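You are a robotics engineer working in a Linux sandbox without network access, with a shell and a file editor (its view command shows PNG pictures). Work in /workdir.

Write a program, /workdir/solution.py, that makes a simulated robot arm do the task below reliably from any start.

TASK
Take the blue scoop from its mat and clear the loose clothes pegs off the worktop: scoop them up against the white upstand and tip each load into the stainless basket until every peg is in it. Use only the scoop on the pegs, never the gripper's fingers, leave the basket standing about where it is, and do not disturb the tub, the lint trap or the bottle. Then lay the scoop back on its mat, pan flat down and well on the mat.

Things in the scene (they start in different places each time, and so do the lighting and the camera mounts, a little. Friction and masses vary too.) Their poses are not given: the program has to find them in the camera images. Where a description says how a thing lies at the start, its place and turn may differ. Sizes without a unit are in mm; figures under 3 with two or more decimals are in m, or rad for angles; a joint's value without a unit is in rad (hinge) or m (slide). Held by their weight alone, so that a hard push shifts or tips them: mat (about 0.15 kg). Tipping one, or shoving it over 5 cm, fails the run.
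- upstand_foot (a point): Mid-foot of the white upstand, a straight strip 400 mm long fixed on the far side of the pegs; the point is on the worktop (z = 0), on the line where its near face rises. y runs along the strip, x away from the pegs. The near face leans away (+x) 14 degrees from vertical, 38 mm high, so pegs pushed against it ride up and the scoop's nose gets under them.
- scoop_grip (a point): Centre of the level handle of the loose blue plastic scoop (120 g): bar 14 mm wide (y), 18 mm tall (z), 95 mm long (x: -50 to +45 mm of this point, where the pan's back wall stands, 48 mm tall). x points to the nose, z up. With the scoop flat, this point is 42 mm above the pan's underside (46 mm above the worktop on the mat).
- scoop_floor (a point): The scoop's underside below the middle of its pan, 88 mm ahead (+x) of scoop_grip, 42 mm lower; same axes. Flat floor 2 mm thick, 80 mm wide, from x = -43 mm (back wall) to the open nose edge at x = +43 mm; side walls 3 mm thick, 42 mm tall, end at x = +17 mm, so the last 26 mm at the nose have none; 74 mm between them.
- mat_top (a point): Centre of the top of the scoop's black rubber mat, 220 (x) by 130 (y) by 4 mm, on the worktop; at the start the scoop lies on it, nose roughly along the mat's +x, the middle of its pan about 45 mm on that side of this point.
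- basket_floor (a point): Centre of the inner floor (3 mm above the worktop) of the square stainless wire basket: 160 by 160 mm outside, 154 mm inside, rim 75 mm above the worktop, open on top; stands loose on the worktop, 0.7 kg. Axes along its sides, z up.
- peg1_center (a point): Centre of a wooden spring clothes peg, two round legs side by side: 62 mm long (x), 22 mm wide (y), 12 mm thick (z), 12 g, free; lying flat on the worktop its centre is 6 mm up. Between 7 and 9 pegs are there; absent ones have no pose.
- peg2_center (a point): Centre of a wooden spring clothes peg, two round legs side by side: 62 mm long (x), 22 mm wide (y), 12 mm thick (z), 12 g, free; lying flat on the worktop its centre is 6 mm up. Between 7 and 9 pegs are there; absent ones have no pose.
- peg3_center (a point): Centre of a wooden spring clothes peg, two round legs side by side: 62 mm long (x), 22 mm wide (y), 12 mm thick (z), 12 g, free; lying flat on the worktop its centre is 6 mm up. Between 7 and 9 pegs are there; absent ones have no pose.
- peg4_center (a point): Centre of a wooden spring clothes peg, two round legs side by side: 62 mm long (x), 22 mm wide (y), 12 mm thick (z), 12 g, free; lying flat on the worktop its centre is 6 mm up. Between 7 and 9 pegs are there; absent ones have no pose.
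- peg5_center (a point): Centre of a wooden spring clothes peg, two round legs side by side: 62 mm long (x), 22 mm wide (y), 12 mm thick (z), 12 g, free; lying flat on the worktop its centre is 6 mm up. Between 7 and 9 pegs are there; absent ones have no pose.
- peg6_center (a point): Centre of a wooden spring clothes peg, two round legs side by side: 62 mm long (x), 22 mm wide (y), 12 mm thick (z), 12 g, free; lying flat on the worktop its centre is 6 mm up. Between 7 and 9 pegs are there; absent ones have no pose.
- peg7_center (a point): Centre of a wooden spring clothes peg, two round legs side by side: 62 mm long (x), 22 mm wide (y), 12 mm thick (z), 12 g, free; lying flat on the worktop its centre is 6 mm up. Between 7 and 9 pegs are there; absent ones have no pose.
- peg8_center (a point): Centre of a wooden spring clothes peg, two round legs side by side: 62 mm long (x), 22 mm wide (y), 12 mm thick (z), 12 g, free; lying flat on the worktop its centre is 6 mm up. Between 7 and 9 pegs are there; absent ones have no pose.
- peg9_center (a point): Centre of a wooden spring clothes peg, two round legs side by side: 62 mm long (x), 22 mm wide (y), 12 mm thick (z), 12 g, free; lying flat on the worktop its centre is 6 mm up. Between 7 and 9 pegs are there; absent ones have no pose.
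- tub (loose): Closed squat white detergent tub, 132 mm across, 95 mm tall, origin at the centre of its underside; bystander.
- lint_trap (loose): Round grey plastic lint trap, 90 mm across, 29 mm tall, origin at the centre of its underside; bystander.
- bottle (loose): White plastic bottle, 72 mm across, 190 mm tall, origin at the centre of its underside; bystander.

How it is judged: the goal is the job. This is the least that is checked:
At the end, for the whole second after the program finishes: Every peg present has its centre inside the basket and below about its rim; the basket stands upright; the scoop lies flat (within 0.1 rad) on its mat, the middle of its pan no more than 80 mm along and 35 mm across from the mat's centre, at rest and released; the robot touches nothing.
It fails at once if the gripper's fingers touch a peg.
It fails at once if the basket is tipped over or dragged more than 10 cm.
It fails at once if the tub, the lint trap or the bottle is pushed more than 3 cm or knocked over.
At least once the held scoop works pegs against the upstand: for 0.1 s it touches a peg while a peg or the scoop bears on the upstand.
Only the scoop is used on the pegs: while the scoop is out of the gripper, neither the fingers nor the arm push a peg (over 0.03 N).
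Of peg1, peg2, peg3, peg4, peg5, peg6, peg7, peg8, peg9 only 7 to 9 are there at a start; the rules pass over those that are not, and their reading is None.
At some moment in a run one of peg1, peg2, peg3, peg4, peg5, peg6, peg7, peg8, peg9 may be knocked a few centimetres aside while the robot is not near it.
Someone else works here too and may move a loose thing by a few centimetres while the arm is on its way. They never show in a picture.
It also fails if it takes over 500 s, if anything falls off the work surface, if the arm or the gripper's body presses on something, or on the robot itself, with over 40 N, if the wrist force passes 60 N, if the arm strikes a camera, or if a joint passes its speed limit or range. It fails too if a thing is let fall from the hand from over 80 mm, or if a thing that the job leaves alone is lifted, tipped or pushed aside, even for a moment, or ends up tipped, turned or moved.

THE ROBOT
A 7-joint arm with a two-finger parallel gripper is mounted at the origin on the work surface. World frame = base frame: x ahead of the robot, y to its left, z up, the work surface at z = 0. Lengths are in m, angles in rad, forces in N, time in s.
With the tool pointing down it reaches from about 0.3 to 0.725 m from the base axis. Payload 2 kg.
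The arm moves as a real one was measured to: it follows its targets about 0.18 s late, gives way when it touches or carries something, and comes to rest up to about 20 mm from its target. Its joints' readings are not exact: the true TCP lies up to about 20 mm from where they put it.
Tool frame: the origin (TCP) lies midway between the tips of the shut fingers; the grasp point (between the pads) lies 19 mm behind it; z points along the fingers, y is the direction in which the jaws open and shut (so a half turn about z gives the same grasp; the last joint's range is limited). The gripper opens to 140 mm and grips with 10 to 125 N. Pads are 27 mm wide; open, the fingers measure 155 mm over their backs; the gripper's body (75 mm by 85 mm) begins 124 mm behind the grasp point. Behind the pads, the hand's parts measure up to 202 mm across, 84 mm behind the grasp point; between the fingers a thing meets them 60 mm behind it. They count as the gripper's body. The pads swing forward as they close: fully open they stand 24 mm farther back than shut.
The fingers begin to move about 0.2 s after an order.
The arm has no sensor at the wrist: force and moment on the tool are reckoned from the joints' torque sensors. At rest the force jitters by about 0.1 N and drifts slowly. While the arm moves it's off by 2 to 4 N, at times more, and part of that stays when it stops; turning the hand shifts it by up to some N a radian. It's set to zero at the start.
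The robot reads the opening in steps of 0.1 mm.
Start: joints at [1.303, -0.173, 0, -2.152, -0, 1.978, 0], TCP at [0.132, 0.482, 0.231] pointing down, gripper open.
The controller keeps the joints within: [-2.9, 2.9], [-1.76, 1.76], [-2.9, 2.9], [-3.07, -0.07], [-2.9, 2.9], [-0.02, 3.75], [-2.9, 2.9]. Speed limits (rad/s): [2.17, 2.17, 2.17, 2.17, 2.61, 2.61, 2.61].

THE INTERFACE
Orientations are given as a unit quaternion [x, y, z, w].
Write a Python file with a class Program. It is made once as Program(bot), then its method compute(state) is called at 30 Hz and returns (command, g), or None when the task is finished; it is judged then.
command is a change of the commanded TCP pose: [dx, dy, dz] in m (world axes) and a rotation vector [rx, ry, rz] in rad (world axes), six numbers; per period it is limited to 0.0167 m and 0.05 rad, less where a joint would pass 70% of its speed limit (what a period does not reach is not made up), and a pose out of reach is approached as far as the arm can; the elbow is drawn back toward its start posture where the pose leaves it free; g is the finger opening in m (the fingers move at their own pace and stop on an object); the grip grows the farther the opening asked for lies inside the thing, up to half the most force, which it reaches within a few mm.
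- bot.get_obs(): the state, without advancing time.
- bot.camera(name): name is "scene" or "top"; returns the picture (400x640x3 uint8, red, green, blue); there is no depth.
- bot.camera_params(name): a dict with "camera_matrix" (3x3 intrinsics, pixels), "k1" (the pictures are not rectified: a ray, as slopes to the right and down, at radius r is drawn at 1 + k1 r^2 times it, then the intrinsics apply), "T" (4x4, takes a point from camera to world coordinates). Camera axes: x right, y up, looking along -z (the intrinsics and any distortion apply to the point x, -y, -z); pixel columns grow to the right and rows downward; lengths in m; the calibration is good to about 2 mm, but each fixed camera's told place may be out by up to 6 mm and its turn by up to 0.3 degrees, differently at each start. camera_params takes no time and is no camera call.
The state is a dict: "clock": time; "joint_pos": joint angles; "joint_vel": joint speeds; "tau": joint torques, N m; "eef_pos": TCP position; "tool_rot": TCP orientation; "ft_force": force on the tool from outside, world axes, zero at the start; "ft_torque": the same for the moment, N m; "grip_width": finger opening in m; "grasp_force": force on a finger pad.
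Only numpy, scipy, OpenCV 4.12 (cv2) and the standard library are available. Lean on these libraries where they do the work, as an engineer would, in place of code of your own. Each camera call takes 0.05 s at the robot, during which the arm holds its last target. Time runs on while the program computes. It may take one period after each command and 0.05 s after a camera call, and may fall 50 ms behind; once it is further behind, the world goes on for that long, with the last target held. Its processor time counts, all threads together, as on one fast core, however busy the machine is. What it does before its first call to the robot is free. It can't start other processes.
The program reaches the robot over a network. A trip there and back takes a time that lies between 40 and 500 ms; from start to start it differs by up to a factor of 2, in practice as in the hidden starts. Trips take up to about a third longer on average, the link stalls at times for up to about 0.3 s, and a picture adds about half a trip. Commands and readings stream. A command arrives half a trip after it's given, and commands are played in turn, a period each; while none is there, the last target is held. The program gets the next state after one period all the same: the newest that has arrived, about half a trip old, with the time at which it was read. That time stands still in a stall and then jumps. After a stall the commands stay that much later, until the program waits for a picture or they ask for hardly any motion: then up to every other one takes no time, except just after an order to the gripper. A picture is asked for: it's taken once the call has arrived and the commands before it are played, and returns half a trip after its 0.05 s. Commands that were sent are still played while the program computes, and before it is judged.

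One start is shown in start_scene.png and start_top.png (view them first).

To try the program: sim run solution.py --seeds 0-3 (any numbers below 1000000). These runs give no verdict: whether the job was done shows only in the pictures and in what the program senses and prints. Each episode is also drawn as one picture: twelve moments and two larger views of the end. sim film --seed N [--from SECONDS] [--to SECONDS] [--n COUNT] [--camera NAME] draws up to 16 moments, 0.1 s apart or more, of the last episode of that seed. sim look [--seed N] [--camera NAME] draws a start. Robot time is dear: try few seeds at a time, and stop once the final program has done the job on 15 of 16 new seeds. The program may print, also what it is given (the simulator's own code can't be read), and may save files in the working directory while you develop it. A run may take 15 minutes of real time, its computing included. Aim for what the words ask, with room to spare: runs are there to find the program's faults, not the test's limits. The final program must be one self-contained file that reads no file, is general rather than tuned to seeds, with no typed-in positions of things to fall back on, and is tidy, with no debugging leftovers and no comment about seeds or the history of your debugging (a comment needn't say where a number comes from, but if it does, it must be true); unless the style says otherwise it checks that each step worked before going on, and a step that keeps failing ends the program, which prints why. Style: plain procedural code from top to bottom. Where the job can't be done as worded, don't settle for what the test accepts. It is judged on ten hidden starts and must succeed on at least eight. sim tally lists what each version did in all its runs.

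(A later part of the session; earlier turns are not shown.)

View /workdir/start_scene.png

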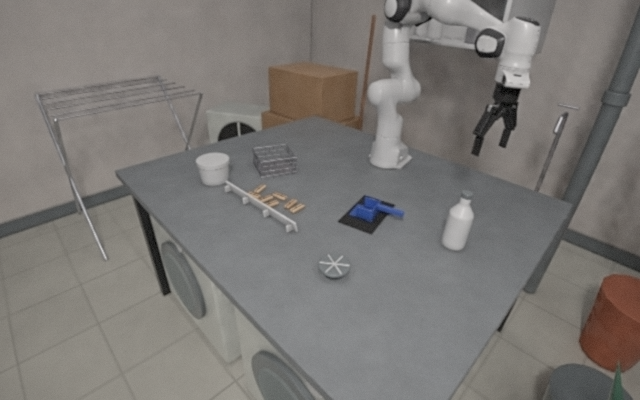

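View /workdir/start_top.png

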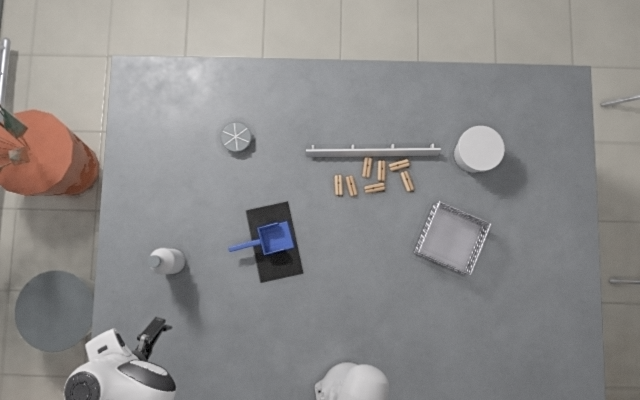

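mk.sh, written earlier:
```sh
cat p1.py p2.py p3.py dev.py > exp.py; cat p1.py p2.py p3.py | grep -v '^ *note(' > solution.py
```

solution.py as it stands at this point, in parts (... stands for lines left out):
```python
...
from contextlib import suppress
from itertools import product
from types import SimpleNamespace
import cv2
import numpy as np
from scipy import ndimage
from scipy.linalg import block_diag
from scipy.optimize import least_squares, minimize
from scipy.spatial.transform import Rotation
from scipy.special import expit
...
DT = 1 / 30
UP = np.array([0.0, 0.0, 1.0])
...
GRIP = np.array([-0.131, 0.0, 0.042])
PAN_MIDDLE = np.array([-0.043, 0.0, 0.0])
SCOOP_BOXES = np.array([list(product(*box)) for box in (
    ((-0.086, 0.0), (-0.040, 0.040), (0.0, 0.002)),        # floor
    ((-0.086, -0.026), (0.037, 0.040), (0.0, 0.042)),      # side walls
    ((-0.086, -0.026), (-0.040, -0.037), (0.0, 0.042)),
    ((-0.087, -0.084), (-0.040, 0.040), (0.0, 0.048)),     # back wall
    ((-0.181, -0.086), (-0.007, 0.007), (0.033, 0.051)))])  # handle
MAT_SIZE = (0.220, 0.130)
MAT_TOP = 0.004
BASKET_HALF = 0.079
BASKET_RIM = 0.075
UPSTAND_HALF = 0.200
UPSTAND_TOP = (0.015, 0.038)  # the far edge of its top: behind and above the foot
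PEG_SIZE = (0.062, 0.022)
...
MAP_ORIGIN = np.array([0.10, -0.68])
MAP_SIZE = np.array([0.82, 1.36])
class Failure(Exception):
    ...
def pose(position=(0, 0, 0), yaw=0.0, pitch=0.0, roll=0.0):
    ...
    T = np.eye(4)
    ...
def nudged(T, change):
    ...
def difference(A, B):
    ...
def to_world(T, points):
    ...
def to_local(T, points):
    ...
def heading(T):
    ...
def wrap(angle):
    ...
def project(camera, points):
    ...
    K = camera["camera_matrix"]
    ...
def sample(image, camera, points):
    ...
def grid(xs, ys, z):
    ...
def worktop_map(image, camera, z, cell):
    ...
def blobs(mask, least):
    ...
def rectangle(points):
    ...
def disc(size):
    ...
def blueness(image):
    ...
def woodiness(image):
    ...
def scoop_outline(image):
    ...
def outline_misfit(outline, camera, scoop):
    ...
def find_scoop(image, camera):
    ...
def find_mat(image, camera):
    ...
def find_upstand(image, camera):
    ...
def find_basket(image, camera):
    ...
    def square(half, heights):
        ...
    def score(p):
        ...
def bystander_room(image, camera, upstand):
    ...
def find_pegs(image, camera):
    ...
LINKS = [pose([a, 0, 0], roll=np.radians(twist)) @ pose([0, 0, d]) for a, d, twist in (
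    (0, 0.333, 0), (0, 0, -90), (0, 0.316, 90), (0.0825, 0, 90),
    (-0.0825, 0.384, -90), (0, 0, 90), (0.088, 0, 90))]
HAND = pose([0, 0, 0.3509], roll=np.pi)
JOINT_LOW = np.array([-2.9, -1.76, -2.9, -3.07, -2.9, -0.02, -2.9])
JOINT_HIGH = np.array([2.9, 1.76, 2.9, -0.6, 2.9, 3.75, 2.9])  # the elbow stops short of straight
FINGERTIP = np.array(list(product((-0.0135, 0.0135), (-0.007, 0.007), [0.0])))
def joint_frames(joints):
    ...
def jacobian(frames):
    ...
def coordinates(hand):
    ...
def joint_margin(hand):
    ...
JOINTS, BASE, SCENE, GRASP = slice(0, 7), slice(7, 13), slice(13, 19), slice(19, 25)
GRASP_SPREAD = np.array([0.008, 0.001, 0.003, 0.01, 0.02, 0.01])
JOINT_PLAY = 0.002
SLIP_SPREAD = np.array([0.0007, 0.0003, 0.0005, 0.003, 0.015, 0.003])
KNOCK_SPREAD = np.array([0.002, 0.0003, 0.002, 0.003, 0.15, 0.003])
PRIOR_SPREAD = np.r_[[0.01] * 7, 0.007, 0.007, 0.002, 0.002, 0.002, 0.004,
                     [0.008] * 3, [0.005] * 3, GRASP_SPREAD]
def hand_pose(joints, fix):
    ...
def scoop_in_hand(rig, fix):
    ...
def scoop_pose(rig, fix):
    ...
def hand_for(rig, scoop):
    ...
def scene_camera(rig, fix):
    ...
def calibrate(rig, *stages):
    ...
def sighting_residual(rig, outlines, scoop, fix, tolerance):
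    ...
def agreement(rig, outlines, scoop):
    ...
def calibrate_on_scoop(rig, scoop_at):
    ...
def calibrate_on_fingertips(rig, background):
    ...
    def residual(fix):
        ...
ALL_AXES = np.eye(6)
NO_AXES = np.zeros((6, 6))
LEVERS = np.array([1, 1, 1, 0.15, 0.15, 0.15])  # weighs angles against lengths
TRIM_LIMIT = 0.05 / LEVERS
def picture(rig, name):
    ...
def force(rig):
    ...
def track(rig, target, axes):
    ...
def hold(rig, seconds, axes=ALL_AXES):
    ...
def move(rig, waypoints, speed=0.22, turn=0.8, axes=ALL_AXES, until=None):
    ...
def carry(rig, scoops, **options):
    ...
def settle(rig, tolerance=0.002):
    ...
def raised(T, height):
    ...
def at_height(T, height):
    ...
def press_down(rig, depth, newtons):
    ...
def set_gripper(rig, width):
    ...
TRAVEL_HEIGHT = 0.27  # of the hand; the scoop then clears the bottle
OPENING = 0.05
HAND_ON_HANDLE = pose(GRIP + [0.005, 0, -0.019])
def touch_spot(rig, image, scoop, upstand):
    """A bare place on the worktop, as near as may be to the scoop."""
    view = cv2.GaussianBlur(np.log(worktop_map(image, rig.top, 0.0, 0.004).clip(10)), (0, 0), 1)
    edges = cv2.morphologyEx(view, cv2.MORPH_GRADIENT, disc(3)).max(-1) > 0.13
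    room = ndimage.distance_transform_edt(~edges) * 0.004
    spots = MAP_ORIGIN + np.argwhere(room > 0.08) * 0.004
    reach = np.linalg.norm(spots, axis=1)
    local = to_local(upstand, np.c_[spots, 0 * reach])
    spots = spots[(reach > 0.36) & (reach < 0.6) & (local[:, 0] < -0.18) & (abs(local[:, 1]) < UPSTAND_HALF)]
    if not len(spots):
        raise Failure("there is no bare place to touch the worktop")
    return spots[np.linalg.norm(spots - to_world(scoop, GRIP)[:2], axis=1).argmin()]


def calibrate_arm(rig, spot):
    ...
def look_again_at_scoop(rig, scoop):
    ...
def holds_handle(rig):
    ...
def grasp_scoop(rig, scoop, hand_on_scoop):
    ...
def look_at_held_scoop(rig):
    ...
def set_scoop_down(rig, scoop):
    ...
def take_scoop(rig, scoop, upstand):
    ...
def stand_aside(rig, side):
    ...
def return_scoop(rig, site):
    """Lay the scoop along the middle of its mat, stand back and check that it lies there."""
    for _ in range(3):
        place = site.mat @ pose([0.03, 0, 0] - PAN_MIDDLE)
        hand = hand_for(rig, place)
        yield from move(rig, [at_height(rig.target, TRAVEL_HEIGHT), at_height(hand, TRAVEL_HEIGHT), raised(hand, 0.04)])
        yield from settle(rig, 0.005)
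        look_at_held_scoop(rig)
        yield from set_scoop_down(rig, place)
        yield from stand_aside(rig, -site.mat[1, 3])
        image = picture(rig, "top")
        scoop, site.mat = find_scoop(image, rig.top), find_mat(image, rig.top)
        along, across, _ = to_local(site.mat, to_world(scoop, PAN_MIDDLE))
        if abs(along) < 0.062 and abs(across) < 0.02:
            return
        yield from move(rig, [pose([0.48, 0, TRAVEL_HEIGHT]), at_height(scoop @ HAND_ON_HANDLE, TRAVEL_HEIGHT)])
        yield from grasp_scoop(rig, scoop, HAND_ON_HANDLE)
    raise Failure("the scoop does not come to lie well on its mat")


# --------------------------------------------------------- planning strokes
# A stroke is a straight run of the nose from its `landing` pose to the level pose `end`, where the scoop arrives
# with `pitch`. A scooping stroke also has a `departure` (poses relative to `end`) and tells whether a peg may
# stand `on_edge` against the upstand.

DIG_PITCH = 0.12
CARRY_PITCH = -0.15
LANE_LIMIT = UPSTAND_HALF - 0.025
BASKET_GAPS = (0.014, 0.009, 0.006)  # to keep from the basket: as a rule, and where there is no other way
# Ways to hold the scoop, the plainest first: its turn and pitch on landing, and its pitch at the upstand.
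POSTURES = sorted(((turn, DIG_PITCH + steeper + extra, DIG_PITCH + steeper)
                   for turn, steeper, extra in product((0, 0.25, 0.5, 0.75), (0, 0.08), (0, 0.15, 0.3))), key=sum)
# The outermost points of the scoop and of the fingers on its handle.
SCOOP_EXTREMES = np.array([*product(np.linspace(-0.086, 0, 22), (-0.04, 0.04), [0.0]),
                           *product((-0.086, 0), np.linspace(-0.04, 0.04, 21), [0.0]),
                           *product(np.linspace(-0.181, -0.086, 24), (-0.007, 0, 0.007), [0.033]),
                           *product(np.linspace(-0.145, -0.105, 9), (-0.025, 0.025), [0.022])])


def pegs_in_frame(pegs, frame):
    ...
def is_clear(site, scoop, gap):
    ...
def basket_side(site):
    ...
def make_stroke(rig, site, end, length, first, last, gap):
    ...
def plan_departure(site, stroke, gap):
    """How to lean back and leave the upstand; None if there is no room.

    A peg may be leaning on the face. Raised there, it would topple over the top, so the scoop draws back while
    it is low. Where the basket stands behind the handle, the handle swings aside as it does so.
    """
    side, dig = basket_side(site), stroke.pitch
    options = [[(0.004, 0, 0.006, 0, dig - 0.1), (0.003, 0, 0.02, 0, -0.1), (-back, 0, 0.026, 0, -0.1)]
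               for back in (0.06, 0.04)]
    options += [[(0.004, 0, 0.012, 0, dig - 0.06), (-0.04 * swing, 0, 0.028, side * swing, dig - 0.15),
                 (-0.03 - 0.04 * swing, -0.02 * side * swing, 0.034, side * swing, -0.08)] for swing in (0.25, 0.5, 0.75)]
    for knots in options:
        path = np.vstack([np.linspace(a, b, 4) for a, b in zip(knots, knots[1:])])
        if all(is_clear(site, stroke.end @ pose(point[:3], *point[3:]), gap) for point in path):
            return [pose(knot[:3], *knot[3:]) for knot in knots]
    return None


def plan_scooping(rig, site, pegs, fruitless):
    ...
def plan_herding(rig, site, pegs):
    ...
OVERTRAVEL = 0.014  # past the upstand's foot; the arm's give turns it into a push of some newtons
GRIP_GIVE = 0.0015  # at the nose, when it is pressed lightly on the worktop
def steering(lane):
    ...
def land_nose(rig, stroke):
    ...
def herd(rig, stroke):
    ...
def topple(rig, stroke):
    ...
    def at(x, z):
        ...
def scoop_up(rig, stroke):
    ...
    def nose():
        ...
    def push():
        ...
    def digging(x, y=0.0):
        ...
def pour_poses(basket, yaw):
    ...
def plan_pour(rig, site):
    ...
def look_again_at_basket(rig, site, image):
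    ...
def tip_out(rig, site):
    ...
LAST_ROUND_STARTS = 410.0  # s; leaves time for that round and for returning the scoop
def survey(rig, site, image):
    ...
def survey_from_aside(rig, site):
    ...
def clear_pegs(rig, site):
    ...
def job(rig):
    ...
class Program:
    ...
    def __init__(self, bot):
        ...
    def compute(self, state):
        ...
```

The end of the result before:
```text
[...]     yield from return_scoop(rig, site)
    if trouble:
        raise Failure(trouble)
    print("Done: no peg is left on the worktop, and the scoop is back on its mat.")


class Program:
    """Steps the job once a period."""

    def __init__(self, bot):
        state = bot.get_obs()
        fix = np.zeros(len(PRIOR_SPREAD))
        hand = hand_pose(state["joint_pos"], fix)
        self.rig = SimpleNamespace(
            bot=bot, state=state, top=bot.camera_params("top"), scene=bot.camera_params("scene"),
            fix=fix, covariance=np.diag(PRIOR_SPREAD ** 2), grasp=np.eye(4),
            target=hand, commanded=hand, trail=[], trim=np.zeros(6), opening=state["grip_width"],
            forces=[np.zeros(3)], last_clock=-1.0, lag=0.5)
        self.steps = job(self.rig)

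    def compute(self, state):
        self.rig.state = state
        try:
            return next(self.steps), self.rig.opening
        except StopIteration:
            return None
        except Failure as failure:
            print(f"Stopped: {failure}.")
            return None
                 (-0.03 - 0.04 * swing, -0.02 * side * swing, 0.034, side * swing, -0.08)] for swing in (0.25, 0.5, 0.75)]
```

```bash
cd /workdir; python3 - <<'E'
s=open('p3.py').read()
s=s.replace("(local[:, 0] < -0.18)","(local[:, 0] < -0.21)")
s=s.replace(" -0.08)] for swing in"," -0.08)]\n                for swing in")
s=s.replace("                           *product(np.linspace(-0.181","                           *product([-0.026], np.linspace(-0.04, 0.04, 2), [0.042]),\n                           *product(np.linspace(-0.181").replace("np.linspace(-0.04, 0.04, 2)","(-0.04, 0.04)")
open('p3.py','w').write(s)
E
sh mk.sh; python3 t.py | grep -c FAIL
cat > ends.py <<'E'
import sys,subprocess,cv2,re,numpy as np
L=[]
for seed,T in re.findall(r'^seed (\d+): ran \(([\d.]+)',open(sys.argv[1]).read(),re.M):
    for t in (0.1,float(T)-.15):
        f=subprocess.run(f'sim film --seed {seed} --from {t} --to {t+.05} --n 1 --camera top',shell=True,capture_output=True,text=True).stdout.split()[-1]
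        o=cv2.resize(cv2.imread(f)[110:370,60:580],None,fx=1.6,fy=1.6,interpolation=cv2.INTER_CUBIC)
        cv2.putText(o,'%s %.0f'%(seed,t),(2,16),0,.6,(0,255,255));L.append(o)
cv2.imwrite(sys.argv[2],np.vstack([np.hstack(L[i:i+2]) for i in range(0,len(L),2)]))
E
sim run solution.py --seeds 100-103 > f1.txt; sim run solution.py --seeds 104-107 > f2.txt; cat f1.txt f2.txt; python3 ends.py f1.txt a.png; python3 ends.py f2.txt b.png
```

View /workdir/a.png

View /workdir/b.png

```text
0
seed 100: ran (245.52 s, 4.47 s of it while the program computed)
  peaks (forces smoothed over 0.04 s; joint_speed as a share of its limit): {'wrist_N': 12.27, 'joint_speed': 0.39}; upsets: ['peg9 knocked at 8.7 s']
  printed:
    42 s: 7 peg(s) on the worktop.
    77 s: 6 peg(s) on the worktop.
    111 s: 5 peg(s) on the worktop.
    146 s: 4 peg(s) on the worktop.
    183 s: 2 peg(s) on the worktop.
    Done: no peg is left on the worktop, and the scoop is back on its mat.
seed 101: ran (295.64 s, 5.79 s of it while the program computed)
  peaks (forces smoothed over 0.04 s; joint_speed as a share of its limit): {'wrist_N': 15.66, 'joint_speed': 0.37}; upsets: ['peg2 knocked at 32.5 s']
  printed:
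    46 s: 9 peg(s) on the worktop.
    85 s: 9 peg(s) on the worktop.
    120 s: 6 peg(s) on the worktop.
    157 s: 5 peg(s) on the worktop.
    193 s: 3 peg(s) on the worktop.
    226 s: 1 peg(s) on the worktop.
    Done: no peg is left on the worktop, and the scoop is back on its mat.
seed 102: ran (208.26 s, 4.32 s of it while the program computed)
  peaks (forces smoothed over 0.04 s; joint_speed as a share of its limit): {'wrist_N': 9.93, 'joint_speed': 0.36}; upsets: ['peg5 knocked at 11.6 s', 'basket was moved 26 mm at 65.3 s']
  printed:
    41 s: 9 peg(s) on the worktop.
    75 s: 6 peg(s) on the worktop.
    111 s: 3 peg(s) on the worktop.
    145 s: 1 peg(s) on the worktop.
    Done: no peg is left on the worktop, and the scoop is back on its mat.
seed 103: ran (231.09 s, 5.26 s of it while the program computed)
  peaks (forces smoothed over 0.04 s; joint_speed as a share of its limit): {'wrist_N': 15.91, 'joint_speed': 0.32}; upsets: ['peg6 knocked at 25.0 s', 'basket was moved 18 mm at 61.0 s']
  printed:
    40 s: 12 peg(s) on the worktop.
    71 s: 8 peg(s) on the worktop.
    106 s: 6 peg(s) on the worktop.
    138 s: 2 peg(s) on the worktop.
    170 s: 1 peg(s) on the worktop.
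    Done: no peg is left on the worktop, and the scoop is back on its mat.
seed 100 drawn, picture: /workdir/pics/film_83_100.png
seed 101 drawn, picture: /workdir/pics/film_83_101.png
seed 102 drawn, picture: /workdir/pics/film_83_102.png
seed 103 drawn, picture: /workdir/pics/film_83_103.png
4 run
seed 104: ran (186.34 s, 3.79 s of it while the program computed)
  peaks (forces smoothed over 0.04 s; joint_speed as a share of its limit): {'wrist_N': 10.26, 'joint_speed': 0.46}; upsets: ['peg1 knocked at 31.1 s']
  printed:
    47 s: 8 peg(s) on the worktop.
    87 s: 5 peg(s) on the worktop.
    120 s: 3 peg(s) on the worktop.
    Done: no peg is left on the worktop, and the scoop is back on its mat.
seed 105: ran (201.87 s, 4.67 s of it while the program computed)
  peaks (forces smoothed over 0.04 s; joint_speed as a share of its limit): {'wrist_N': 14.89, 'joint_speed': 0.33}; upsets: ['peg5 knocked at 31.1 s', 'basket was moved 29 mm at 45.7 s']
  printed:
    44 s: 8 peg(s) on the worktop.
    77 s: 5 peg(s) on the worktop.
    108 s: 3 peg(s) on the worktop.
    140 s: 1 peg(s) on the worktop.
    Done: no peg is left on the worktop, and the scoop is back on its mat.
seed 106: ran (210.8 s, 4.86 s of it while the program computed)
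  peaks (forces smoothed over 0.04 s; joint_speed as a share of its limit): {'wrist_N': 12.04, 'joint_speed': 0.38}; upsets: ['peg3 knocked at 48.2 s']
  printed:
    43 s: 8 peg(s) on the worktop.
    74 s: 6 peg(s) on the worktop.
    105 s: 6 peg(s) on the worktop.
    137 s: 2 peg(s) on the worktop.
    Done: no peg is left on the worktop, and the scoop is back on its mat.
seed 107: ran (242.42 s, 5.17 s of it while the program computed)
  peaks (forces smoothed over 0.04 s; joint_speed as a share of its limit): {'wrist_N': 16.72, 'joint_speed': 0.41}; upsets: ['peg4 knocked at 69.7 s']
  printed:
    45 s: 8 peg(s) on the worktop.
    79 s: 5 peg(s) on the worktop.
    113 s: 3 peg(s) on the worktop.
    147 s: 2 peg(s) on the worktop.
    182 s: 1 peg(s) on the worktop.
    Done: no peg is left on the worktop, and the scoop is back on its mat.
seed 104 drawn, picture: /workdir/pics/film_87_104.png
seed 105 drawn, picture: /workdir/pics/film_87_105.png
seed 106 drawn, picture: /workdir/pics/film_87_106.png
seed 107 drawn, picture: /workdir/pics/film_87_107.png
4 run
```

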